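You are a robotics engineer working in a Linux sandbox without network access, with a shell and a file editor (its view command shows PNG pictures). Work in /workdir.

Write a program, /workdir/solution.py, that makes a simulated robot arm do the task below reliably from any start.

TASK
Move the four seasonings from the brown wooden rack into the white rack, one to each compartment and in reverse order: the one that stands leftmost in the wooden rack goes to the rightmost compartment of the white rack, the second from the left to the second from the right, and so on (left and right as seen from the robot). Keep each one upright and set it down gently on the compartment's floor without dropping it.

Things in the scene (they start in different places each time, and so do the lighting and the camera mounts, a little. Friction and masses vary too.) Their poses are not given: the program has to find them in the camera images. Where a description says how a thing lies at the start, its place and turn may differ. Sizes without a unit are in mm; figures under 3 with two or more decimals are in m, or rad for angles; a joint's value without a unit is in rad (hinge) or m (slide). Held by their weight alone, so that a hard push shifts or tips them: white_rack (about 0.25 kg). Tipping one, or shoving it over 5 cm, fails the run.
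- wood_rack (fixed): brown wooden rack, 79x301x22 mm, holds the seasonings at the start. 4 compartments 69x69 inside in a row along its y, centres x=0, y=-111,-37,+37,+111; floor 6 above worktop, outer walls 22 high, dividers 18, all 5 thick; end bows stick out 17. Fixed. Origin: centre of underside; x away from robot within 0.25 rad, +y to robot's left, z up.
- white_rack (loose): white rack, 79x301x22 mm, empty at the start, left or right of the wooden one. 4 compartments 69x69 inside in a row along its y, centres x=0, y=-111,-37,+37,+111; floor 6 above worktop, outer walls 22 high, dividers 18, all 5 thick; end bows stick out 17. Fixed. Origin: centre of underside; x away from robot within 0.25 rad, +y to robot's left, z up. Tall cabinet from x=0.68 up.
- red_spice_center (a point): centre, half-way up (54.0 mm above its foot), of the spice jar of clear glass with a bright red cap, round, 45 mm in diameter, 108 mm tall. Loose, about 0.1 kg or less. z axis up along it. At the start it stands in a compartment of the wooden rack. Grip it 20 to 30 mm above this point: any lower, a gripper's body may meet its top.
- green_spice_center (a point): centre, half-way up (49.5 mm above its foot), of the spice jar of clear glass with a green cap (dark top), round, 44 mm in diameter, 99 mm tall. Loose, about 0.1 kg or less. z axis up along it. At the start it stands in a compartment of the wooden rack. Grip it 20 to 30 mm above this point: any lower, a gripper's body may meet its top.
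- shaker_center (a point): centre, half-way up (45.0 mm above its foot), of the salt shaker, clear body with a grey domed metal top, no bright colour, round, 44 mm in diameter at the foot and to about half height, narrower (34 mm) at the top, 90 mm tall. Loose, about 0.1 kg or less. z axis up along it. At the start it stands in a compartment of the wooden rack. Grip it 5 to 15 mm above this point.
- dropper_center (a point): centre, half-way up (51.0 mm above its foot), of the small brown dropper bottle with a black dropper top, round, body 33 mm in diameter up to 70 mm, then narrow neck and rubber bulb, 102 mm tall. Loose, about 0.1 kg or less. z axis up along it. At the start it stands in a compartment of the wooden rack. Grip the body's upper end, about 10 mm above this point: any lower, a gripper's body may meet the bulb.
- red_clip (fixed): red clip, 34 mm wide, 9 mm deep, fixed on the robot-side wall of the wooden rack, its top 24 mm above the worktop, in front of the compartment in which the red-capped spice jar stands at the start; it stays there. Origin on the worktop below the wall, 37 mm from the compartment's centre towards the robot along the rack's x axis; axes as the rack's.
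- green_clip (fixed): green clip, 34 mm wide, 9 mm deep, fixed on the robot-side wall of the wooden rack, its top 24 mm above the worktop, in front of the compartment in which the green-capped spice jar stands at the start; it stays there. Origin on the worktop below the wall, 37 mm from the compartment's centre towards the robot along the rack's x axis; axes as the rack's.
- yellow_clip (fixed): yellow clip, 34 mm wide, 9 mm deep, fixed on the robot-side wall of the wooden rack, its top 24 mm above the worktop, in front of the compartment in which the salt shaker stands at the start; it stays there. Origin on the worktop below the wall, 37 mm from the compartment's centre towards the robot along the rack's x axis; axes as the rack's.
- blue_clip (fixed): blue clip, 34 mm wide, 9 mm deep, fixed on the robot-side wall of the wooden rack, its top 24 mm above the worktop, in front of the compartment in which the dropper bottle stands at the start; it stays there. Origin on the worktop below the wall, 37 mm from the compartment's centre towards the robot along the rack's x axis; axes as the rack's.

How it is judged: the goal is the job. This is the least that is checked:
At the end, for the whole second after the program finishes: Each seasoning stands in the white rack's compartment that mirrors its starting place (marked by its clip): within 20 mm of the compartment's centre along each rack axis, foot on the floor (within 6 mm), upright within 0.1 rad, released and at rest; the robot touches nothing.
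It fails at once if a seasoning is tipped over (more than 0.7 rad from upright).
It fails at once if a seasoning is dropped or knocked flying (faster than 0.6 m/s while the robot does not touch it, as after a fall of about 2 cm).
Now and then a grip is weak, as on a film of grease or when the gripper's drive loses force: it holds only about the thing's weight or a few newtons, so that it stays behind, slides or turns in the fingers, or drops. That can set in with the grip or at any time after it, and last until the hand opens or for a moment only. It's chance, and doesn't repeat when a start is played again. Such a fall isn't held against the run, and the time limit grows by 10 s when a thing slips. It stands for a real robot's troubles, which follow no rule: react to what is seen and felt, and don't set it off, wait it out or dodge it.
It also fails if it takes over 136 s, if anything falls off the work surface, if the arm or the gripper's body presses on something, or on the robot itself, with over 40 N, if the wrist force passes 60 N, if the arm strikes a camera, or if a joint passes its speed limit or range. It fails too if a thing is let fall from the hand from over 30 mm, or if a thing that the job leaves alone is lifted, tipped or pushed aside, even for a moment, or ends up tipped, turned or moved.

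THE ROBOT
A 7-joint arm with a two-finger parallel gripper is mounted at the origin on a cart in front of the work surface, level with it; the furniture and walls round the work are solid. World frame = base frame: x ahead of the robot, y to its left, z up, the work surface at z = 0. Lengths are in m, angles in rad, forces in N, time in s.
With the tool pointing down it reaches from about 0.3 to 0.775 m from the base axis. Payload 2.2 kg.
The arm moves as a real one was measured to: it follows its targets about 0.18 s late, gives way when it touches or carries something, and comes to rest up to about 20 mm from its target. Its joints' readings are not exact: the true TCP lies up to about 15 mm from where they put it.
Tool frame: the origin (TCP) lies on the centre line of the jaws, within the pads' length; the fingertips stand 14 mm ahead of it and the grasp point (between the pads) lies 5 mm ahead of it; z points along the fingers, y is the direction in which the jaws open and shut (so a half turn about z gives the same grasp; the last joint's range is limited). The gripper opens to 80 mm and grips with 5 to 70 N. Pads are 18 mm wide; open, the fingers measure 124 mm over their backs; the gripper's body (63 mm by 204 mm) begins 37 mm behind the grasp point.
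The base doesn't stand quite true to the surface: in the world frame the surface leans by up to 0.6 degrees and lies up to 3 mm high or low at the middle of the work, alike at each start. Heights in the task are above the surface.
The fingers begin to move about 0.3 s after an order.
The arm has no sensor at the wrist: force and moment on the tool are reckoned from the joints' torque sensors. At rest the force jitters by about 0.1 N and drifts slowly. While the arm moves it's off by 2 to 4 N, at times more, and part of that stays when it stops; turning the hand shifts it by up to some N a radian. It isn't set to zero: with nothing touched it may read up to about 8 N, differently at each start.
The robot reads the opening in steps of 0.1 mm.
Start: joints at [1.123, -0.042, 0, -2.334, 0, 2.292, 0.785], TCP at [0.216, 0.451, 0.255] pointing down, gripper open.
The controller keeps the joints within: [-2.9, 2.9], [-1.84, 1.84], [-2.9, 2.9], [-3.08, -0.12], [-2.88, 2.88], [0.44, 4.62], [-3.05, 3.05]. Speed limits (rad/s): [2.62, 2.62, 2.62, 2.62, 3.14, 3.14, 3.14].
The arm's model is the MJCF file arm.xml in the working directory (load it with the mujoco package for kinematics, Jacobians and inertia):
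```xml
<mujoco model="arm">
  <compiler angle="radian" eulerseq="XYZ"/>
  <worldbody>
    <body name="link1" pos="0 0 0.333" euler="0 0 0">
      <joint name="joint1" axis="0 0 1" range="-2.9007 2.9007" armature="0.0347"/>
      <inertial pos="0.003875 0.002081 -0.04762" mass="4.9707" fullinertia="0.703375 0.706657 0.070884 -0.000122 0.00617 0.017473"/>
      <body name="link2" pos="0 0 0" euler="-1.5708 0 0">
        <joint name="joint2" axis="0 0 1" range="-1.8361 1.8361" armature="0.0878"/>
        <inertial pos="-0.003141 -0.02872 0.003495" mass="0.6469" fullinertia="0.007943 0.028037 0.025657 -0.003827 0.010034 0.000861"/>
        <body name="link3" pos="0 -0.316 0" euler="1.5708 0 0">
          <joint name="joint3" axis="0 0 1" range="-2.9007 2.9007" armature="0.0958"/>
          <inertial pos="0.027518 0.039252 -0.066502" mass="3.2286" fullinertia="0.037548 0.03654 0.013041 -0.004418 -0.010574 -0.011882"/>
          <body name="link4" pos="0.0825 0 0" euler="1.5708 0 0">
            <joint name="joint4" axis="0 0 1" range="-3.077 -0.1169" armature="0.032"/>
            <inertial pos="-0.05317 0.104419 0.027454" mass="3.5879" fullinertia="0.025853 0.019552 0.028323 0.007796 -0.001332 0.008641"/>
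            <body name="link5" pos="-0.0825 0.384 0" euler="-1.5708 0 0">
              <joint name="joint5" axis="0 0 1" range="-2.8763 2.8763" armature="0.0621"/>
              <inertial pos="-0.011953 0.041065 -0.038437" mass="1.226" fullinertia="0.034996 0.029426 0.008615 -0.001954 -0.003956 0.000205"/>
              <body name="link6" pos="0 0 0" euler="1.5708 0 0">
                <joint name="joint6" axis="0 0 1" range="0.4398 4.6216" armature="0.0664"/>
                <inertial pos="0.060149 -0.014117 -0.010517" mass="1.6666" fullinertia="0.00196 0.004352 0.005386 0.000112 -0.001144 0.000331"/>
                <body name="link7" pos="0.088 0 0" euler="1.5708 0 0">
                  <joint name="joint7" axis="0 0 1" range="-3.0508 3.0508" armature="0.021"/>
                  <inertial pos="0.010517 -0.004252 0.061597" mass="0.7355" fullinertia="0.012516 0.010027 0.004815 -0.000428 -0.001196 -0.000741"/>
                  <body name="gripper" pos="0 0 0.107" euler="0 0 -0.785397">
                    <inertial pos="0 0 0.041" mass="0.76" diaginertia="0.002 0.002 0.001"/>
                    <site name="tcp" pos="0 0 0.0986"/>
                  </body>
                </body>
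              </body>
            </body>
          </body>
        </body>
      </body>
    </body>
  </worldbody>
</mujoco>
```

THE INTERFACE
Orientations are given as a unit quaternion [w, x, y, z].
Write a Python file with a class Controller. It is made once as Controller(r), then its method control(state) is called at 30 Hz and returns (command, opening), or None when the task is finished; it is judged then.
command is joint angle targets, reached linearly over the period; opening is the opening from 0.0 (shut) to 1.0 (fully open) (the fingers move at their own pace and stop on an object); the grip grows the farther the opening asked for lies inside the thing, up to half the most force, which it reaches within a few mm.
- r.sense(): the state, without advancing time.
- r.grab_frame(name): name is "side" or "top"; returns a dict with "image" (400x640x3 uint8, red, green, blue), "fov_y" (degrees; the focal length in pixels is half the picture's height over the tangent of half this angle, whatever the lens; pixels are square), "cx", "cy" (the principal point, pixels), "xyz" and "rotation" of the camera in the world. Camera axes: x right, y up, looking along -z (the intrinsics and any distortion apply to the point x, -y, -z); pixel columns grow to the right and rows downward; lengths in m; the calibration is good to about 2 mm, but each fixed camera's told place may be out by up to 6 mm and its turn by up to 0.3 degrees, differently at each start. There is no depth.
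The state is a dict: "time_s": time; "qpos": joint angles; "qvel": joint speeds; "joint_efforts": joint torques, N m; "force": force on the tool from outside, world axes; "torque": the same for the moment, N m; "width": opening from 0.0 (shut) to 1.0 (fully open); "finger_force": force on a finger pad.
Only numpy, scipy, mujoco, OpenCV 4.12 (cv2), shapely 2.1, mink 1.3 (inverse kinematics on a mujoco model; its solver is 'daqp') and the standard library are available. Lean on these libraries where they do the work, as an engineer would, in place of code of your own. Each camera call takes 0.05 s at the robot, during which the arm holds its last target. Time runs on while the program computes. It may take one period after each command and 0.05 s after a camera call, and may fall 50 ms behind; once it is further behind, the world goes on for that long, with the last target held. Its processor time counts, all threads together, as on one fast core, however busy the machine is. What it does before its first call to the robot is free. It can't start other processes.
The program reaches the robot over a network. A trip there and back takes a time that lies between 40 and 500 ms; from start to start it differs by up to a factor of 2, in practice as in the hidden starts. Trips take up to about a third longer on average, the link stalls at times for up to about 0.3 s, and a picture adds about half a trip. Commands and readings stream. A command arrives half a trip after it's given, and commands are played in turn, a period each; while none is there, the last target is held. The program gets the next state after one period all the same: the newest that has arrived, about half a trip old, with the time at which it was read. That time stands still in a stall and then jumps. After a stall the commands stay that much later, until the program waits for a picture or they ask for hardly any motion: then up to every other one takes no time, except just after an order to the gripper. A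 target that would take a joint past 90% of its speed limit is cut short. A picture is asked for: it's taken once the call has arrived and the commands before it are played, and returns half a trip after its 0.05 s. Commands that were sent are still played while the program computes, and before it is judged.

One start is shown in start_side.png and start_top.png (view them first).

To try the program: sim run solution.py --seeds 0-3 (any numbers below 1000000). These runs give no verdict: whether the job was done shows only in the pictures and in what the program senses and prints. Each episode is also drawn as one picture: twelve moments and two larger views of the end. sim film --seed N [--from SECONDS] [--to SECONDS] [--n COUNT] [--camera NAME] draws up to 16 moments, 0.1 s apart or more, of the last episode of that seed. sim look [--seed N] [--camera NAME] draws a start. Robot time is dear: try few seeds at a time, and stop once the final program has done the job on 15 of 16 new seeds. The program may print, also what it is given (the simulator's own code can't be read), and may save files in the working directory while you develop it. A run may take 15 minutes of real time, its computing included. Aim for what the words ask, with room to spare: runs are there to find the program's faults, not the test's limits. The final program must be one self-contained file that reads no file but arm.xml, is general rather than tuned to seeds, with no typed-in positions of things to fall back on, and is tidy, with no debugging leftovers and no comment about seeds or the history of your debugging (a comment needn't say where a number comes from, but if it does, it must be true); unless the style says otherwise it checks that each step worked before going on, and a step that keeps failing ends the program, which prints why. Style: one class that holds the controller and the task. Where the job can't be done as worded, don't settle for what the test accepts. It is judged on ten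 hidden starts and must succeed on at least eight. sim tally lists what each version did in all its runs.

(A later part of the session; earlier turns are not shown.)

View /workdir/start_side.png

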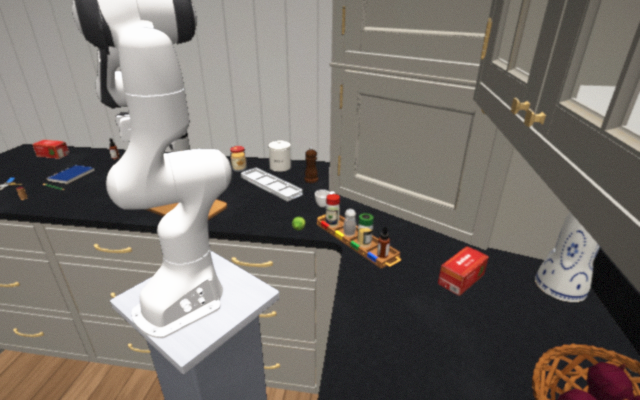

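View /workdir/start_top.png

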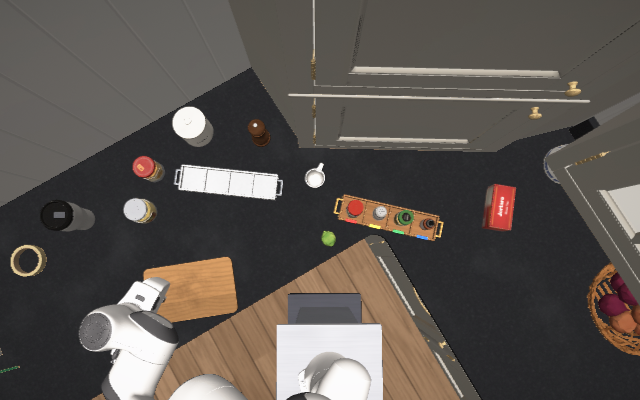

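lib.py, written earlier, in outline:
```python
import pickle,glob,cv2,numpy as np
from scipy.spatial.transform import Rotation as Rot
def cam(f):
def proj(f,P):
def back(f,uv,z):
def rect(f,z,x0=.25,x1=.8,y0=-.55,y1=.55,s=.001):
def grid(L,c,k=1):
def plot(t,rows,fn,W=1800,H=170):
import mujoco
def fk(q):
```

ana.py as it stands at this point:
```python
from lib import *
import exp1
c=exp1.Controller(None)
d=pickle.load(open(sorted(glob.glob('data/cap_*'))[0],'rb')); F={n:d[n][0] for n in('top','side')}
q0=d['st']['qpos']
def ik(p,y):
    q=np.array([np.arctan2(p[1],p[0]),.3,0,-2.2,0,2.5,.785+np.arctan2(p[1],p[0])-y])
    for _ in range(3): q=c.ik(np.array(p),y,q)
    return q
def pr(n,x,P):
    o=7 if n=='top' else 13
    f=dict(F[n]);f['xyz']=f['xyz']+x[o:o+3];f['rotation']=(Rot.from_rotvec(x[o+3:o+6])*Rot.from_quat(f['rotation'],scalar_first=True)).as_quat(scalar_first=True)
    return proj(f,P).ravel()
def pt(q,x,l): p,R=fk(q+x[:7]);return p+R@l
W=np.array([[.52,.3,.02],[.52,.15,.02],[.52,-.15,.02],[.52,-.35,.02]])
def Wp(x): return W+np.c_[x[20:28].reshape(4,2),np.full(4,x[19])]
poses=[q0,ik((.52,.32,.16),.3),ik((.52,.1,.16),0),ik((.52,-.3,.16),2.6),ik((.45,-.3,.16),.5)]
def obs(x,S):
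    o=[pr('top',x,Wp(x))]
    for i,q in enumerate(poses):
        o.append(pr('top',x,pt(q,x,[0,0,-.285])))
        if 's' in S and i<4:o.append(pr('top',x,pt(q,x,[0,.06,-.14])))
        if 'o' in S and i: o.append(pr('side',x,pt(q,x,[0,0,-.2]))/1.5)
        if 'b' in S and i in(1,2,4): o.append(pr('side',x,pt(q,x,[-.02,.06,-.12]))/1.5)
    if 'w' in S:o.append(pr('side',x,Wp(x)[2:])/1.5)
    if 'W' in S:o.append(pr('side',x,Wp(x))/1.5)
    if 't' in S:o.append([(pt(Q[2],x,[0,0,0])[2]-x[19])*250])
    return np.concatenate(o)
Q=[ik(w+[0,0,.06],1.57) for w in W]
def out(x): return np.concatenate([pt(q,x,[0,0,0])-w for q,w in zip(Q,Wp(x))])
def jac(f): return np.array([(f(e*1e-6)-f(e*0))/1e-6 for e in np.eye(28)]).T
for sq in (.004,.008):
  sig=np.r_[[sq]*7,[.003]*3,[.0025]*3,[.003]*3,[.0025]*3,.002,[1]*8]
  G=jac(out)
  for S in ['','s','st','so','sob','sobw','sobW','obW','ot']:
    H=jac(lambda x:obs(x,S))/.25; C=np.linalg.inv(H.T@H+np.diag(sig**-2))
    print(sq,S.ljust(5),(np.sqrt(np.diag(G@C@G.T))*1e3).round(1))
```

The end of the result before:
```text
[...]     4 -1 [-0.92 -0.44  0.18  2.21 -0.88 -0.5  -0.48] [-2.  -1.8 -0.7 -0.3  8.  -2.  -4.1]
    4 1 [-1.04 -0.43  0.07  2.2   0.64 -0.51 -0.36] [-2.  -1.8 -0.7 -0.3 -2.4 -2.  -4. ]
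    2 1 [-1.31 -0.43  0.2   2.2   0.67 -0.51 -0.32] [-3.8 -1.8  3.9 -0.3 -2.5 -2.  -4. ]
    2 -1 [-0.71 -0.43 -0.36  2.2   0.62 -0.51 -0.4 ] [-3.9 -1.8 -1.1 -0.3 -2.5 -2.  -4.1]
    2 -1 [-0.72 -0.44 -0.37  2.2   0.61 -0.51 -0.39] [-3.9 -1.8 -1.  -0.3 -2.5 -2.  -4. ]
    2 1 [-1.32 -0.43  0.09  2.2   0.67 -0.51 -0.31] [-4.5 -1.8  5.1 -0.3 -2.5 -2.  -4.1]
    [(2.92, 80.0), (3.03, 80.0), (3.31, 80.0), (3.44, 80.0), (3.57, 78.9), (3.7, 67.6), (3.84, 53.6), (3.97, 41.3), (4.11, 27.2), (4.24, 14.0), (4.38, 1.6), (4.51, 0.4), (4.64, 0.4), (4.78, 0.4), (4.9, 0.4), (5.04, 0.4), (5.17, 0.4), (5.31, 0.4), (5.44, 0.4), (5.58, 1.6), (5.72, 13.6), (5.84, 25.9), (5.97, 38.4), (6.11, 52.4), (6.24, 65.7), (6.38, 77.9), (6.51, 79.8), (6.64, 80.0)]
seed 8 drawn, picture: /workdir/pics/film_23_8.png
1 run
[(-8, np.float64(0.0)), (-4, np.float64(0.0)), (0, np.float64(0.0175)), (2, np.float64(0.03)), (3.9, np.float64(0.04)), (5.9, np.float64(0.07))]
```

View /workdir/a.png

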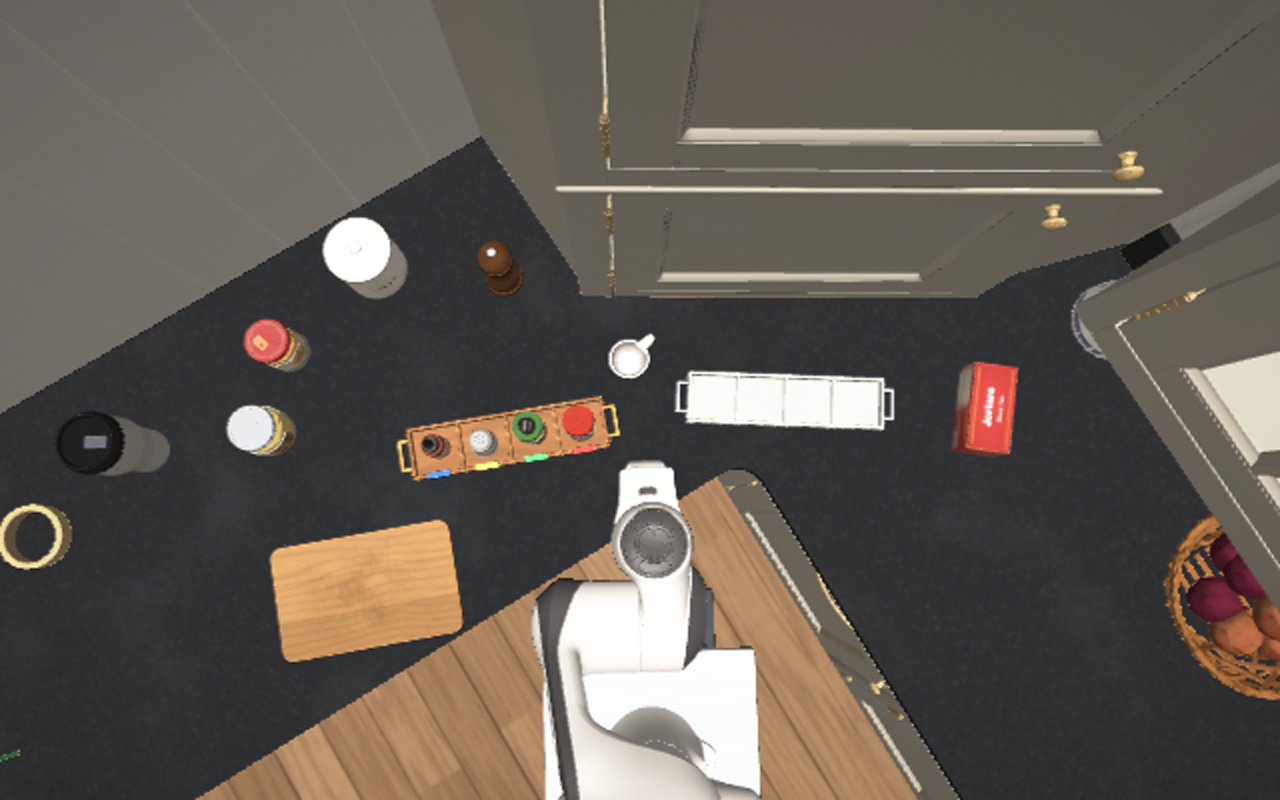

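```bash
cd /workdir; cat > solution.py <<'E'
"""Move four seasonings from the wooden rack to the white rack, in reverse order.

The arm first calibrates itself against the top camera. It then repeats: look at
the scene, plan the remaining moves, carry out the first one. Lengths are in m.
A hand pose is (x, y, z, yaw) of the grasp point, fingers down; at yaw 0 the jaws
open along the world's y axis.
"""
import itertools
from functools import cache

import cv2
import mink
import mujoco
import numpy as np
from scipy.ndimage import map_coordinates
from scipy.optimize import least_squares, minimize
from scipy.spatial.transform import Rotation

RATE = 30

# The arm's drive: joint plus flange impedance, with dry friction and a steady bias.
JOINT_STIFFNESS = np.diag([40., 30, 50, 25, 35, 25, 10])
JOINT_DAMPING = np.diag([4., 6, 5, 5, 3, 2, 1])
FLANGE_STIFFNESS = np.diag([400.] * 3 + [15.] * 3)
FLANGE_DAMPING = np.diag([37.] * 3 + [2.] * 3)
FRICTION = np.array([.75, 1.1, .4, 1.05, .75, .56, .5])
BIAS = np.array([-.6, -1.7, -.05, 1.2, -.12, 0, 0])

# The hand. Heights are measured back from the grasp point.
GRASP_AHEAD = .005
FINGERTIP = .009
FINGER_HALF_WIDTH = .0105
BODY_HEIGHT = .037
BODY_HALF = (.102, .0315)
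BODY_CORNERS = np.array([[.102, .022], [.088, .0315]])
WRIST_RADIUS = .046
MAX_OPENING = .08

# Dark marks on the wrist, as (centre, first axis, second axis): the oval cap in
# link 6's frame (the axes make it a circle) and the slot in the tool frame.
CAP = np.array([[.0893, .0683, .0013], [.982, -.336, 0], [0, 0, .962]])
CAP_RADIUS_MM = 34.9
SLOT = np.array([[.0008, .0583, -.1329], [1, 0, 0], [0, 1, 0]])
# Expected size of the errors: joint readings, camera place, camera turn, worktop height.
ERROR_SCALE = np.array([.005] * 7 + [.003] * 3 + [.0025] * 3 + [.003])
CALIBRATION_POSES = [(.50, .31, .18, .5), (.50, -.31, .18, 2.4)]
LOOK_POSE = (.30, 0, .22, np.pi / 2)

# The scene. A profile lists (height, radius) from the foot up.
RACK_HALF = np.array([.0395, .1505])
RACK_FLOOR = .006
RACK_HEIGHT = .022
COMPARTMENTS = (-.111, -.037, .037, .111)
COMPARTMENT_HALF = .0345
CLIP_X = -.037
CABINET_X = .68
PROFILE = {
    'red': [(0, .0225), (.108, .0225)],
    'green': [(0, .022), (.099, .022)],
    'shaker': [(0, .022), (.045, .022), (.07, .0175), (.082, .017), (.09, .009)],
    'dropper': [(0, .0165), (.068, .0165), (.072, .012), (.085, .012), (.087, .007), (.102, .006)],
}
GRIP_HEIGHT = {'red': .082, 'green': .078, 'shaker': .058, 'dropper': .069}
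CLIP_HUE = {'red': 2, 'green': 135, 'shaker': 57, 'dropper': 215}
HOVER_Z = .15
CARRY_FOOT_Z = .14
MAX_ATTEMPTS = 4


class Controller:
    def __init__(self, r):
        self.robot = r
        self.model = mujoco.MjModel.from_xml_path('arm.xml')
        self.data = mujoco.MjData(self.model)
        self.ik = mink.Configuration(self.model)
        self.tool_task = mink.FrameTask('tcp', 'site', position_cost=1., orientation_cost=.5)
        self.elbow_task = mink.PostureTask(self.model, cost=[0, 0, 1., 0, 0, 0, 0])
        self.errors = np.zeros(len(ERROR_SCALE))
        self.sightings = []
        self.touches = []
        self.direction = np.zeros(7)
        self.trim = np.zeros(7)
        self.opening = MAX_OPENING
        self.steps = self.run()

    def control(self, state):
        self.state = state
        try:
            next(self.steps)
        except StopIteration:
            return None
        except RuntimeError as error:
            print('Giving up:', error)
            return None
        return self.command, self.opening / MAX_OPENING

    # ------------------------------------------------------------------ the task

    def run(self):
        self.target = self.state['qpos'].copy()
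        self.drive(self.target)
        self.pose = self.measured_pose()
        yield from self.calibrate()
        attempts = dict.fromkeys(PROFILE, 0)
        while True:
            todo = [name for name in PROFILE if not self.is_home(name)]
            if not todo:
                print('All four seasonings stand in their compartments.')
                return
            name, pick, place = self.plan(todo)
            attempts[name] += 1
            if attempts[name] > MAX_ATTEMPTS:
                raise RuntimeError(f'{name} is not in its compartment after {MAX_ATTEMPTS} attempts')
            if (yield from self.pick(name, *pick)):
                yield from self.place(name, *place)
            yield from self.go_and_look()

    def calibrate(self):
        """Fit the arm's and the camera's errors to sightings of the wrist and one touch."""
        self.sight_wrist()
        for pose in CALIBRATION_POSES + [LOOK_POSE]:
            yield from self.travel(pose)
            yield from self.rest()
            frame = self.sight_wrist()
        if len(self.sightings) < 5:
            raise RuntimeError('the marks on the wrist are not seen well enough to calibrate')
        self.fit_errors()
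        self.survey(frame)

        self.opening = 0
        x, y, z = self.feet['red']
        top = z + PROFILE['red'][-1][0] + FINGERTIP
        yaw = self.choose_grasp('red', self.feet['red'], {})[1][1]
        yield from self.travel((x, y, HOVER_Z, yaw))
        yield from self.move_z(top + .012)
        yield from self.rest()
        if not (yield from self.touch_down(top - .018)):
            raise RuntimeError("the fingertips did not find the red jar's cap")
        self.touches.append((self.state['qpos'], top))
        self.fit_errors()
        self.survey(frame)
        yield from self.move_z(HOVER_Z)

    def pick(self, name, foot, yaw, opening):
        """Grip a standing seasoning and lift it. Returns whether it is in the hand."""
        self.opening = opening
        yield from self.travel((*foot[:2], HOVER_Z, yaw))
        yield from self.settle()
        yield from self.await_fingers()
        if (yield from self.move_z(foot[2] + GRIP_HEIGHT[name], speed=.12, stop=self.force_guard(7))):
            print(f'The hand met something on its way down to {name}.')
            return False
        yield from self.settle()
        self.opening = 0
        yield from self.await_fingers()
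        self.grip_width = self.width()
        if abs(self.grip_width - self.diameter(name)) > .008:
            print(f'The grip on {name} is {self.grip_width * 1e3:.0f} mm wide: letting go.')
            yield from self.release(opening)
            return False
        yield from self.move_z(CARRY_FOOT_Z + GRIP_HEIGHT[name], speed=.2)
        if self.grip_lost():
            print(f'{name} slipped out of the hand on the way up.')
            return False
        return True

    def place(self, name, foot, yaw, opening):
        """Carry the held seasoning over, lower it until it touches, and let go."""
        z = foot[2] + GRIP_HEIGHT[name]
        yield from self.travel((*foot[:2], self.pose[2], yaw), speed=.35)
        yield from self.settle()
        if self.grip_lost():
            print(f'{name} slipped out of the hand on the way over.')
            return
        yield from self.move_z(z + .03, speed=.15)
        yield from self.touch_down(z - .01)
        yield from self.move_z(self.measured_pose()[2] - .001)
        yield from self.release(opening)
        self.feet[name] = foot

    def release(self, opening):
        self.opening = opening
        yield from self.await_fingers()

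    def go_and_look(self):
        yield from self.move_z(max(HOVER_Z, self.pose[2]), speed=.2)
        yield from self.travel(LOOK_POSE)
        yield from self.rest()
        self.find_seasonings(self.robot.grab_frame('top'))

    def is_home(self, name):
        offset = self.turn(-self.white[2]) @ (self.feet[name] - self.homes[name])[:2]
        return np.abs(offset).max() < .015

    def diameter(self, name):
        return 2 * PROFILE[name][0][1]

    def width(self):
        return self.state['width'] * MAX_OPENING

    def grip_lost(self):
        return self.width() < self.grip_width - .012

    # ------------------------------------------------------------------ planning

    def plan(self, todo):
        """First move of the order of moves that leaves the hand the most room."""
        @cache
        def move(name, done):
            others = {n: self.homes[n] if n in done else self.feet[n] for n in PROFILE if n != name}
            room, pick = self.choose_grasp(name, self.feet[name], others)
            places = []
            for shift in (0, .005):
                foot = self.homes[name] - np.r_[self.turn(self.white[2])[:, 0] * shift, 0]
                clearance, place = self.choose_grasp(name, foot, others)
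                places.append((min(clearance, COMPARTMENT_HALF - self.diameter(name) / 2 - shift), place))
            place_room, place = max(places, key=lambda option: option[0])
            return room, place_room, pick, place

        def rooms(order):
            return sorted(round(room, 3) for k, name in enumerate(order)
                          for room in move(name, frozenset(order[:k]))[:2])

        name = max(itertools.permutations(todo), key=rooms)[0]
        return name, *move(name, frozenset())[2:]

    def choose_grasp(self, name, foot, others):
        """The (foot, yaw, opening) that keeps clearest of the cabinet and the other seasonings."""
        yaws = np.radians(np.arange(0, 180, 3.))
        gaps = np.array([.004, .006, .009, .012, .016])[:, None]
        openings = self.diameter(name) + 2 * gaps
        room = np.minimum(gaps, CABINET_X - foot[0] - self.reach_ahead(yaws))
        for other, other_foot in others.items():
            dx, dy, dz = other_foot - foot
            along = np.abs(dx * np.sin(yaws) - dy * np.cos(yaws))
            across = np.abs(dx * np.cos(yaws) + dy * np.sin(yaws))
            for height, radius in PROFILE[other][1:]:
                above = dz + height - GRIP_HEIGHT[name]
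                finger_back = openings / 2 + np.interp(above, [-FINGERTIP, .03], [.01, .022])
                for length, width, bottom in ((finger_back, FINGER_HALF_WIDTH, -FINGERTIP),
                                              (*BODY_HALF, BODY_HEIGHT)):
                    beside = np.hypot(np.maximum(along - length, 0), np.maximum(across - width, 0))
                    room = np.minimum(room, np.maximum(beside - radius, bottom - above))
        i, j = np.unravel_index(np.argmax(room + 1e-4 * np.sin(yaws)), room.shape)
        return room[i, j], (foot, yaws[j], openings[i, 0])

    def reach_ahead(self, yaw):
        """How far the hand and wrist stick out towards the cabinet."""
        corners = BODY_CORNERS @ np.abs([np.sin(yaw), np.cos(yaw)])
        return np.maximum(corners.max(axis=0), WRIST_RADIUS)

    # ------------------------------------------------------------------ motion

    def travel(self, goal, speed=.5):
        """Go to a pose above the scene, bowing the path away from the cabinet as needed."""
        start, goal = self.pose, np.array(goal, float)
        u = np.linspace(0, 1, 31)[1:-1]
        x, _, _, yaw = (start + np.outer(u, goal - start)).T
        limit = max(CABINET_X - .015, *(p[0] + self.reach_ahead(p[3]) for p in (start, goal)))
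        bow = max(0, np.max((x + self.reach_ahead(yaw) - limit) / np.sin(np.pi * u)))
        yield from self.move(goal, speed, bow=bow)

    def move_z(self, z, speed=.15, stop=None):
        goal = self.pose.copy()
        goal[2] = z
        return (yield from self.move(goal, speed, stop=stop))

    def move(self, goal, speed, bow=0, stop=None):
        """Minimum-jerk move. Returns whether stop() cut it short."""
        step = goal - self.pose
        length = np.linalg.norm(step[:3]) + 2 * bow
        seconds = max(1.875 * length / speed, 1.1 * abs(step[3]), 2.3 * np.sqrt(length), .15)
        t = np.linspace(0, 1, int(seconds * RATE) + 1)[1:]
        u = t ** 3 * (10 - 15 * t + 6 * t ** 2)
        poses = self.pose + np.outer(u, step)
        poses[:, 0] -= bow * np.sin(np.pi * u)
        return (yield from self.follow(poses, stop))

    def follow(self, poses, stop=None):
        joints = [self.target]
        for pose in poses:
            joints.append(self.solve_ik(pose, joints[-1]))
        speeds = np.gradient(joints + joints[-1:], axis=0) * RATE
        accelerations = np.gradient(speeds, axis=0) * RATE
        stopped = False
        for self.pose, q, v, a in zip(poses, joints[1:], speeds[1:], accelerations[1:]):
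            self.drive(q, v, a)
            yield
            if stop and stop():
                stopped = True
                break
        self.drive(self.target)
        return stopped

    def touch_down(self, lowest):
        """Creep down until the hand is held up, or to the lowest height. Returns whether it is."""
        while True:
            heights = np.arange(self.pose[2], lowest, -.018 / RATE)[1:]
            if len(heights):
                poses = np.tile(self.pose, (len(heights), 1))
                poses[:, 2] = heights
                yield from self.follow(poses, self.force_guard(2.5))
            yield from self.rest()
            held_up = self.measured_pose()[2] - self.pose[2] > .003
            if held_up or self.pose[2] < lowest + .001:
                return held_up

    def force_guard(self, newtons):
        baseline = self.state['force'][2]
        return lambda: self.state['force'][2] - baseline > newtons

    def rest(self):
        """Wait until fresh readings show the arm standing still."""
        still = 0
        for tick in range(2 * RATE):
            before = self.state['time_s']
            yield
            if self.state['time_s'] > before:
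                still = still + 1 if np.abs(self.state['qvel']).max() < .008 else 0
            if still >= 3 and tick >= 6:
                return

    def settle(self):
        """Rest, and trim away what the feed-forward has left of the position error."""
        for _ in range(3):
            yield from self.rest()
            if not .0015 < np.linalg.norm((self.measured_pose() - self.pose)[:3]) < .01:
                return
            error = self.target - self.state['qpos']
            self.trim = np.clip(self.trim + self.impedance(self.target)[0] @ error, -1, 1)
            self.direction = np.where(np.abs(error) > .001, np.sign(error), self.direction)
            self.drive(self.target)

    def await_fingers(self):
        """Wait until the fingers have the opening asked for, or have stopped on something."""
        for _ in range(3 * RATE):
            if abs(self.width() - self.opening) < .0015:
                return
            before = self.width()
            yield
            if self.opening < before < self.width() + .0002 and self.state['finger_force'] > 2:
                yield from self.rest()
                return
        if self.width() < self.opening:
            raise RuntimeError('the fingers do not open')

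    def drive(self, q, speed=np.zeros(7), acceleration=np.zeros(7)):
        """Set the command that makes the soft, sticky joints arrive at q."""
        self.direction = np.clip(self.direction + (q - self.target) / .0005, -1, 1)
        self.target = q
        stiffness, damping = self.impedance(q)
        torque = np.zeros(7)
        mujoco.mj_mulM(self.model, self.data, torque, acceleration)
        torque += damping @ speed + FRICTION * self.direction + BIAS + self.trim
        self.command = q + np.linalg.solve(stiffness, torque)

    def impedance(self, q):
        self.data.qpos[:] = q
        mujoco.mj_forward(self.model, self.data)
        jac = np.zeros((6, 7))
        mujoco.mj_jacBody(self.model, self.data, jac[:3], jac[3:], self.model.body('gripper').id)
        return (JOINT_STIFFNESS + jac.T @ FLANGE_STIFFNESS @ jac,
                JOINT_DAMPING + jac.T @ FLANGE_DAMPING @ jac)

    def solve_ik(self, pose, q):
        """Joint readings, near q, at which the hand truly has the pose."""
        offsets = self.errors[:7]
        rotation = Rotation.from_euler('xz', [np.pi, pose[3]]).as_matrix()
        self.tool_task.set_target(mink.SE3.from_rotation_and_translation(
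            mink.SO3.from_matrix(rotation), pose[:3] - GRASP_AHEAD * rotation[:, 2]))
        self.elbow_task.set_target(offsets)
        self.ik.update(q + offsets)
        for _ in range(2):
            step = mink.solve_ik(self.ik, [self.tool_task, self.elbow_task], 1., 'daqp', damping=1e-8)
            self.ik.integrate_inplace(step, 1.)
        return self.ik.q - offsets

    def link_frames(self, q):
        """(origin, rotation) of link 6 and of the tool, at true joint angles."""
        self.data.qpos[:] = q
        mujoco.mj_kinematics(self.model, self.data)
        return [(part.xpos.copy(), part.xmat.reshape(3, 3).copy())
                for part in (self.data.body('link6'), self.data.site('tcp'))]

    def hand_pose(self, q, errors):
        origin, rotation = self.link_frames(q + errors[:7])[1]
        point = origin + GRASP_AHEAD * rotation[:, 2]
        return np.r_[point, np.arctan2(rotation[1, 0], rotation[0, 0])]

    def measured_pose(self):
        return self.hand_pose(self.state['qpos'], self.errors)
E
echo
```

```bash
cd /workdir; cat >> solution.py <<'E'

    # ------------------------------------------------------------------ calibration

    def sight_wrist(self):
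        """Take a picture and note where the marks on the wrist appear in it."""
        frame = self.robot.grab_frame('top')
        q = self.robot.sense()['qpos']
        grey = frame['image'].mean(axis=2, dtype=np.float32)
        frames = self.link_frames(q + self.errors[:7])
        for link, (mark, find, half) in enumerate(((CAP, self.find_cap, 65), (SLOT, self.find_slot, 32))):
            origin, rotation = frames[link]
            centre, axes = origin + rotation @ mark[0], mark[1:] @ rotation.T
            grid = np.dstack(np.meshgrid(*[np.arange(-half, half + 1) * .001] * 2))
            found = find(self.sample(grey, self.project(frame, centre + grid @ axes)))
            if found is not None:
                pixel = self.project(frame, centre + (found - half) * .001 @ axes)
                self.sightings.append((frame, q, link, mark[0], pixel))
        return frame

    def find_cap(self, patch):
        """Centre of the dark disc with a bright rim in a patch of 1 mm pixels, or None."""
        radius = np.hypot(*np.mgrid[-40:41, -40:41]) - CAP_RADIUS_MM
        scores = cv2.matchTemplate(np.minimum(patch, 170), np.float32(radius > 0), cv2.TM_CCOEFF_NORMED,
                                   mask=np.float32((radius > -10) & (radius < 2.5)))
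        _, score, _, corner = cv2.minMaxLoc(np.nan_to_num(scores, posinf=0))
        centre = np.add(corner, 40.)
        angles = np.linspace(0, 2 * np.pi, 60, endpoint=False)
        rays = np.c_[np.cos(angles), np.sin(angles)]
        radii = CAP_RADIUS_MM + np.arange(-5.5, 4.5, .25)
        values = map_coordinates(patch, (centre + radii[:, None, None] * rays).T[::-1], order=1)
        dark, bright = np.median(values[:, :4]), values.max(axis=1)
        edges = radii[np.argmax(values > (dark + bright[:, None]) / 2, axis=1)]
        seen = bright > dark + 35
        if score < .45 or seen.sum() < 30:
            return None
        fit = least_squares(lambda x: (rays @ x[:2] + x[2] - edges)[seen], [0, 0, CAP_RADIUS_MM],
                            loss='soft_l1', f_scale=.5)
        return centre + fit.x[:2]

    def find_slot(self, patch):
        """Centre of the dark slot, wholly surrounded by white, in a patch of 1 mm pixels, or None."""
        template = np.pad(np.zeros((11, 21), np.float32), ((5, 5), (6, 6)), constant_values=1)
        _, score, _, (u, v) = cv2.minMaxLoc(cv2.matchTemplate(patch, template, cv2.TM_CCOEFF_NORMED))
        window = patch[v:v + 21, u:u + 33]
        border = np.r_[window[0], window[-1], window[:, 0], window[:, -1]]
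        white = np.median(border)
        if score < .8 or border.min() < .7 * white:
            return None
        moments = cv2.moments(np.maximum(.85 * white - window, 0))
        return np.array([u + moments['m10'] / moments['m00'], v + moments['m01'] / moments['m00']])

    def fit_errors(self):
        def residuals(scaled):
            errors = scaled * ERROR_SCALE
            terms = [scaled]
            for frame, q, link, point, pixel in self.sightings:
                origin, rotation = self.link_frames(q + errors[:7])[link]
                terms.append((self.project(frame, origin + rotation @ point, errors) - pixel) / .15)
            for q, height in self.touches:
                terms.append([(self.hand_pose(q, errors)[2] - height) / .0005])
            return np.concatenate(terms)

        fit = least_squares(residuals, self.errors / ERROR_SCALE, loss='soft_l1', f_scale=3)
        self.errors = fit.x * ERROR_SCALE
        self.pose = np.r_[self.hand_pose(self.target, self.errors)[:3], self.pose[3]]

    # ------------------------------------------------------------------ vision

    def camera_place(self, frame, errors):
        return frame['xyz'] + errors[7:10] - [0, 0, errors[13]]

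    def project(self, frame, points, errors=None):
        """Pixels at which points of the scene appear."""
        errors = self.errors if errors is None else errors
        rotation = Rotation.from_rotvec(errors[10:13]) * Rotation.from_quat(frame['rotation'], scalar_first=True)
        local = (points - self.camera_place(frame, errors)) @ rotation.as_matrix() * [1, -1, -1]
        focal = frame['image'].shape[0] / 2 / np.tan(np.radians(frame['fov_y']) / 2)
        return local[..., :2] / local[..., 2:] * focal + [frame['cx'], frame['cy']]

    def sample(self, image, pixels):
        return cv2.remap(image, np.float32(pixels), None, cv2.INTER_LINEAR)

    def turn(self, yaw):
        return np.array([[np.cos(yaw), -np.sin(yaw)], [np.sin(yaw), np.cos(yaw)]])

    def on_rack(self, rack, points, z):
        """Scene points at height z from (x, y) in the frame of a rack (x, y, yaw)."""
        xy = rack[:2] + np.asarray(points) @ self.turn(rack[2]).T
        return np.concatenate([xy, np.full_like(xy[..., :1], z)], axis=-1)

    def plane(self, centre, half, step, z):
        """A grid of scene points at height z; rows run along x and columns along y."""
        xs, ys = (c + np.arange(-round(h / step), round(h / step) + 1) * step for c, h in zip(centre, half))
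        return np.dstack(np.broadcast_arrays(xs[:, None], ys, z))

    def survey(self, frame):
        """Find the racks, read the clips, and find the seasonings."""
        image = frame['image']
        hue, saturation, value = cv2.split(cv2.cvtColor(np.float32(image), cv2.COLOR_RGB2HSV))
        self.white = self.find_rack(frame, np.clip((image.min(axis=2) - 70.) / 100, 0, 1), 'white')
        self.wood = self.find_rack(frame, (np.abs(hue - 26) < 9) & (saturation > .42) & (value > 85), 'wooden')

        spots = self.plane((CLIP_X, 0), (.003, .012), .002, 0)[..., :2].reshape(-1, 2)
        clips = self.project(frame, self.on_rack(self.wood, [spots + (0, y) for y in COMPARTMENTS], .024))
        match = {}
        for name, clip_hue in CLIP_HUE.items():
            coloured = (np.abs((hue - clip_hue + 180) % 360 - 180) < 16) & (saturation > .25) & (value > 130)
            match[name] = self.sample(np.float32(coloured), clips).mean(axis=1)
        order = max(itertools.permutations(PROFILE), key=lambda o: sum(match[n][k] for k, n in enumerate(o)))
        if sum(match[n][k] > .3 for k, n in enumerate(order)) < 3:
            raise RuntimeError('the clips on the wooden rack cannot be read')
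        self.feet = {n: self.on_rack(self.wood, (0, y), RACK_FLOOR) for n, y in zip(order, COMPARTMENTS)}
        self.homes = {n: self.on_rack(self.white, (0, -y), RACK_FLOOR) for n, y in zip(order, COMPARTMENTS)}
        self.model_empty_scene(frame, (np.abs(hue - 26) < 9) & (saturation > .42))
        self.find_seasonings(frame)

    def find_rack(self, frame, likeness, label):
        """(x, y, yaw) of the rack-sized rectangle whose outline best bounds a colour."""
        likeness = np.float32(likeness)
        z = RACK_HEIGHT * .75
        grid = self.plane((.53, 0), (.25, .6), .003, z)
        view = self.sample(likeness, self.project(frame, grid))
        local = self.plane((0, 0), (.1, .18), .003, 0)[..., :2]
        candidates = []
        for yaw in np.arange(-.3, .31, .03):
            outside = (np.abs(local @ self.turn(yaw)) - RACK_HALF).max(axis=2)
            scores = cv2.filter2D(view, -1, self.contrast((outside < 0) & (outside > -.012),
                                                          (outside > 0) & (outside < .012)))
            candidates.append((scores.max(), *grid.reshape(-1, 3)[scores.argmax(), :2], yaw))
        score, *rack = max(candidates)
        if score < .4:
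            raise RuntimeError(f'the {label} rack is not in view')

        local = self.plane((0, 0), RACK_HALF + .006, .001, 0)[..., :2]
        outside = (np.abs(local) - RACK_HALF).max(axis=2)
        band = np.abs(outside) < .005
        points, weights = local[band][None], np.sign(outside[band].round(4))
        scale = np.array([.001, .001, .005])
        fit = minimize(lambda x: self.sample(likeness, self.project(
            frame, self.on_rack(rack + x * scale, points, z)))[0] @ weights, np.zeros(3), method='Nelder-Mead',
            options={'initial_simplex': np.eye(4, 3), 'xatol': .1, 'fatol': 5})
        return rack + fit.x * scale

    def contrast(self, inside, around):
        """A filter giving the mean over one mask less the mean over another."""
        return np.float32(inside / inside.sum() - around / around.sum())

    def model_empty_scene(self, frame, wooden):
        """Paint the seasonings out of the picture, and note how far each pixel may differ from it."""
        def region(points):
            mask = np.zeros(wooden.shape, np.uint8)
            hull = cv2.convexHull(np.int32(self.project(frame, points).round()))
            return cv2.fillConvexPoly(mask, hull, 1) > 0

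        corners = np.array([(1, 1), (1, -1), (-1, 1), (-1, -1)]) * RACK_HALF
        rack = region(self.on_rack(self.wood, corners, RACK_HEIGHT))
        overhang = region(np.vstack([self.on_rack(self.wood, corners, z) for z in (0, .114)])) & ~rack
        self.empty = np.float32(frame['image'])
        self.empty[rack] = np.median(self.empty[rack & wooden], axis=0)
        self.empty[overhang] = np.percentile(self.empty[overhang], 30, axis=0)
        edges = cv2.morphologyEx(self.empty, cv2.MORPH_GRADIENT, np.ones((3, 3))).max(axis=2)
        self.tolerance = np.where(rack, 35, 12) + .3 * edges

    def find_seasonings(self, frame):
        """Update self.feet from the picture."""
        image = np.float32(frame['image'])
        change = np.abs(image - self.empty).max(axis=2)
        foreground = np.float32(np.clip(change / self.tolerance - .8, 0, 1))
        hue, saturation, value = cv2.split(cv2.cvtColor(image, cv2.COLOR_RGB2HSV))
        tops = {
            'red': ((hue < 14) | (hue > 350)) & (saturation > .55) & (value > 130),
            'green': (np.abs(hue - 118) < 30) & (saturation > .3) & (value > 70),
            'shaker': (saturation < .2) & (value > 135),
            'dropper': value < 95,
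        }
        for name in PROFILE:
            top = np.float32(tops[name]) * (foreground if name in ('shaker', 'dropper') else 1)
            score, foot = self.find_standing(frame, name, foreground, top, self.feet[name])
            self.scores[name] = score
            if score < .5:
                raise RuntimeError(f'{name} is not seen')
            self.feet[name] = foot

    def find_standing(self, frame, name, foreground, top, near):
        """Best match, as (score, foot), for a seasoning standing within 25 mm of a place."""
        camera = self.camera_place(frame, self.errors)
        offsets = self.plane((0, 0), (.07, .07), .001, 0)[..., :2]

        def outside(height, radius):
            scale = (camera[2] - near[2]) / (camera[2] - near[2] - height)
            return np.linalg.norm(offsets - (near - camera)[:2] * (scale - 1), axis=2) - radius * scale

        heights, radii = np.transpose(PROFILE[name])
        body = np.min([outside(h, np.interp(h, heights, radii)) for h in np.linspace(0, heights[-1], 19)], axis=0)
        height, radius, hole = TOP_FACE[name]
        face = outside(height, radius)
        face_mask = (face < 0) & (outside(height, hole) >= 0)
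        pixels = self.project(frame, self.plane(near[:2], (.095, .095), .001, near[2]))
        scores = sum(cv2.matchTemplate(self.sample(image, pixels), kernel, cv2.TM_CCORR) for image, kernel in (
            (foreground, self.contrast((body < 0) & (body > -.008), (body > 0) & (body < .006))),
            (top, self.contrast(face_mask, (face > 0) & (face < .006))))) / 2
        row, column = np.unravel_index(scores.argmax(), scores.shape)
        return scores.max(), near + np.array([row - 25, column - 25, 0]) * .001
E
python - <<'E'
s=open('solution.py').read()
s=s.replace("GRIP_HEIGHT = {","""# The part with a telling colour, seen from above: (height, radius, radius of its hole).
TOP_FACE = {'red': (.107, .0225, 0), 'green': (.097, .022, .012),
            'shaker': (.078, .017, 0), 'dropper': (.084, .012, 0)}
GRIP_HEIGHT = {""",1)
s=s.replace("        self.touches = []\n","        self.touches = []\n        self.scores = {}\n")
s=s.replace("""        point = origin + GRASP_AHEAD * rotation[:, 2]
""","""        point = origin + GRASP_AHEAD * rotation[:, 2] - [0, 0, errors[13]]
""")
s=s.replace("pose[:3] - GRASP_AHEAD * rotation[:, 2]))","pose[:3] - GRASP_AHEAD * rotation[:, 2] + [0, 0, self.errors[13]]))")
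s=s.replace("""                for part in (self.data.body('link6'), self.data.site('tcp'))]""","""                for part in (self.data.body('link6'), self.data.site('tcp'))]""")
# one frame for all: heights above the worktop
s=s.replace('''    def link_frames(self, q):
        """(origin, rotation) of link 6 and of the tool, at true joint angles."""
        self.data.qpos[:] = q
''','''    def link_frames(self, q, errors):
        """True (origin, rotation) of link 6 and of the tool at joint readings q; z is above the worktop."""
        self.data.qpos[:] = q + errors[:7]
''').replace("(part.xpos.copy(), part","(part.xpos - [0, 0, errors[13]], part").replace("self.link_frames(q + errors[:7])","self.link_frames(q, errors)").replace("self.link_frames(q + self.errors[:7])","self.link_frames(q, self.errors)").replace(" * rotation[:, 2] - [0, 0, errors[13]]\n"," * rotation[:, 2]\n")
s=s.replace("HOVER_Z, yaw))","HOVER_Z, self.nearest_yaw(yaw)))").replace("self.pose[2], yaw), speed","self.pose[2], self.nearest_yaw(yaw)), speed")
s=s.replace('''    def reach_ahead(''','''    def nearest_yaw(self, yaw):
        """Of the yaws that give the same grasp and suit the last joint, the nearest."""
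        options = [y for y in (yaw - np.pi, yaw) if -1.1 < y < 2.8]
        return min(options, key=lambda y: abs(y - self.pose[3]))

    def reach_ahead(''')
open('solution.py','w').write(s)
E
cat > t1.py <<'E'
from lib import *
import solution as S,time
L=[]
for fn in sorted(glob.glob('data/cap_*')):
    f=pickle.load(open(fn,'rb'))['top'][0];c=S.Controller(None);t=time.process_time()
    try:c.survey(f)
    except RuntimeError as e: print(e)
    t=time.process_time()-t
    print(c.wood,c.white,[(n[0],(c.turn(-c.wood[2])@(p[:2]-c.wood[:2])*1e3-[0,y*1e3]).round(0).tolist(),round(float(c.scores[n]),2)) for (n,p),y in zip(c.feet.items(),S.COMPARTMENTS)],round(t,2))
    k=4;im=cv2.resize(f['image'],None,fx=k,fy=k,interpolation=cv2.INTER_CUBIC)
    def dr(P,col): cv2.polylines(im,[np.int32((c.project(f,P)+.5)*k)],True,col)
    for r in(c.wood,c.white): dr(c.on_rack(r,np.array([(1,1),(1,-1),(-1,-1),(-1,1)])*S.RACK_HALF,.022),(0,255,255))
    a=np.linspace(0,6.28,30)
    for n,p in c.feet.items():
        for h,r in (S.PROFILE[n][0],S.TOP_FACE[n][:2]): dr(p+np.c_[r*np.cos(a),r*np.sin(a),h+0*a],(0,0,255))
    u,v=np.int32(c.project(f,np.r_[c.wood[:2],0])*k);L.append(im[v-110:v+110,u-260:u+260])
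t=time.process_time();print(c.plan(list(S.PROFILE)),time.process_time()-t)
cv2.imwrite('a.png',grid(L,3,1.2))
E
python t1.py
```

View /workdir/a.png

```text
[ 0.485 -0.226  0.223] [ 0.497  0.266 -0.047] [('g', [0.0, -4.0], 0.64), ('r', [0.0, -3.0], 0.78), ('d', [-1.0, -4.0], 0.66), ('s', [-1.0, 0.0], 0.73)] 0.69
[ 0.539  0.117 -0.248] [ 0.532 -0.271  0.11 ] [('r', [4.0, 3.0], 0.78), ('s', [1.0, -2.0], 0.68), ('g', [2.0, -3.0], 0.75), ('d', [3.0, -4.0], 0.76)] 0.68
[ 0.461 -0.224  0.041] [ 0.569  0.141 -0.169] [('r', [0.0, 3.0], 0.71), ('d', [1.0, -1.0], 0.7), ('g', [-1.0, -5.0], 0.77), ('s', [-1.0, -1.0], 0.7)] 0.66
[ 0.615  0.205 -0.217] [ 0.577 -0.286 -0.169] [('d', [-2.0, -5.0], 0.73), ('s', [-2.0, 2.0], 0.66), ('g', [0.0, 0.0], 0.72), ('r', [0.0, 4.0], 0.73)] 0.6
[ 0.555 -0.268 -0.114] [ 0.458  0.308 -0.231] [('s', [-5.0, 0.0], 0.62), ('d', [-6.0, 5.0], 0.73), ('g', [1.0, -5.0], 0.72), ('r', [-3.0, 4.0], 0.74)] 0.56
[ 0.571  0.189 -0.207] [ 0.593 -0.294 -0.226] [('s', [-0.0, -3.0], 0.67), ('r', [-1.0, 1.0], 0.79), ('d', [2.0, -4.0], 0.68), ('g', [-3.0, 5.0], 0.65)] 0.7
[ 0.567  0.19  -0.06 ] [ 0.494 -0.252 -0.081] [('r', [-5.0, 3.0], 0.77), ('g', [0.0, -3.0], 0.69), ('d', [1.0, -5.0], 0.71), ('s', [-3.0, 1.0], 0.65)] 0.68
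[ 0.49  -0.119 -0.134] [0.531 0.287 0.164] [('g', [-1.0, -2.0], 0.7), ('d', [2.0, -2.0], 0.67), ('r', [6.0, 1.0], 0.75), ('s', [2.0, -2.0], 0.72)] 0.69
[0.478 0.203 0.144] [ 0.524 -0.225 -0.064] [('r', [-2.0, -3.0], 0.75), ('g', [4.0, -4.0], 0.73), ('s', [-4.0, -6.0], 0.63), ('d', [2.0, -7.0], 0.7)] 0.68
[ 0.541 -0.259  0.137] [0.594 0.262 0.206] [('r', [2.0, -1.0], 0.71), ('s', [-2.0, -5.0], 0.69), ('d', [-1.0, 0.0], 0.71), ('g', [-2.0, 0.0], 0.73)] 0.7
[ 0.588  0.154 -0.179] [ 0.484 -0.214  0.168] [('d', [-3.0, -1.0], 0.73), ('g', [-4.0, -5.0], 0.71), ('r', [-3.0, -2.0], 0.77), ('s', [-4.0, -5.0], 0.63)] 0.61
[ 0.553  0.251 -0.235] [ 0.526 -0.206 -0.185] [('d', [3.0, -7.0], 0.68), ('r', [-3.0, 1.0], 0.8), ('s', [0.0, 0.0], 0.67), ('g', [-0.0, -4.0], 0.64)] 0.6
[ 0.505 -0.144 -0.164] [ 0.481  0.335 -0.196] [('r', [5.0, 1.0], 0.69), ('g', [0.0, 3.0], 0.71), ('s', [2.0, -4.0], 0.67), ('d', [-1.0, -1.0], 0.66)] 0.63
[ 0.574 -0.231 -0.12 ] [ 0.539  0.295 -0.249] [('r', [-5.0, -1.0], 0.64), ('g', [-4.0, -0.0], 0.69), ('s', [-3.0, -4.0], 0.65), ('d', [1.0, -1.0], 0.72)] 0.75
('red', (array([ 0.555, -0.341,  0.006]), np.float64(1.5707963267948966), np.float64(0.077)), (array([0.567, 0.403, 0.006]), np.float64(0.9424777960769379), np.float64(0.077))) 0.07579186500000112
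```

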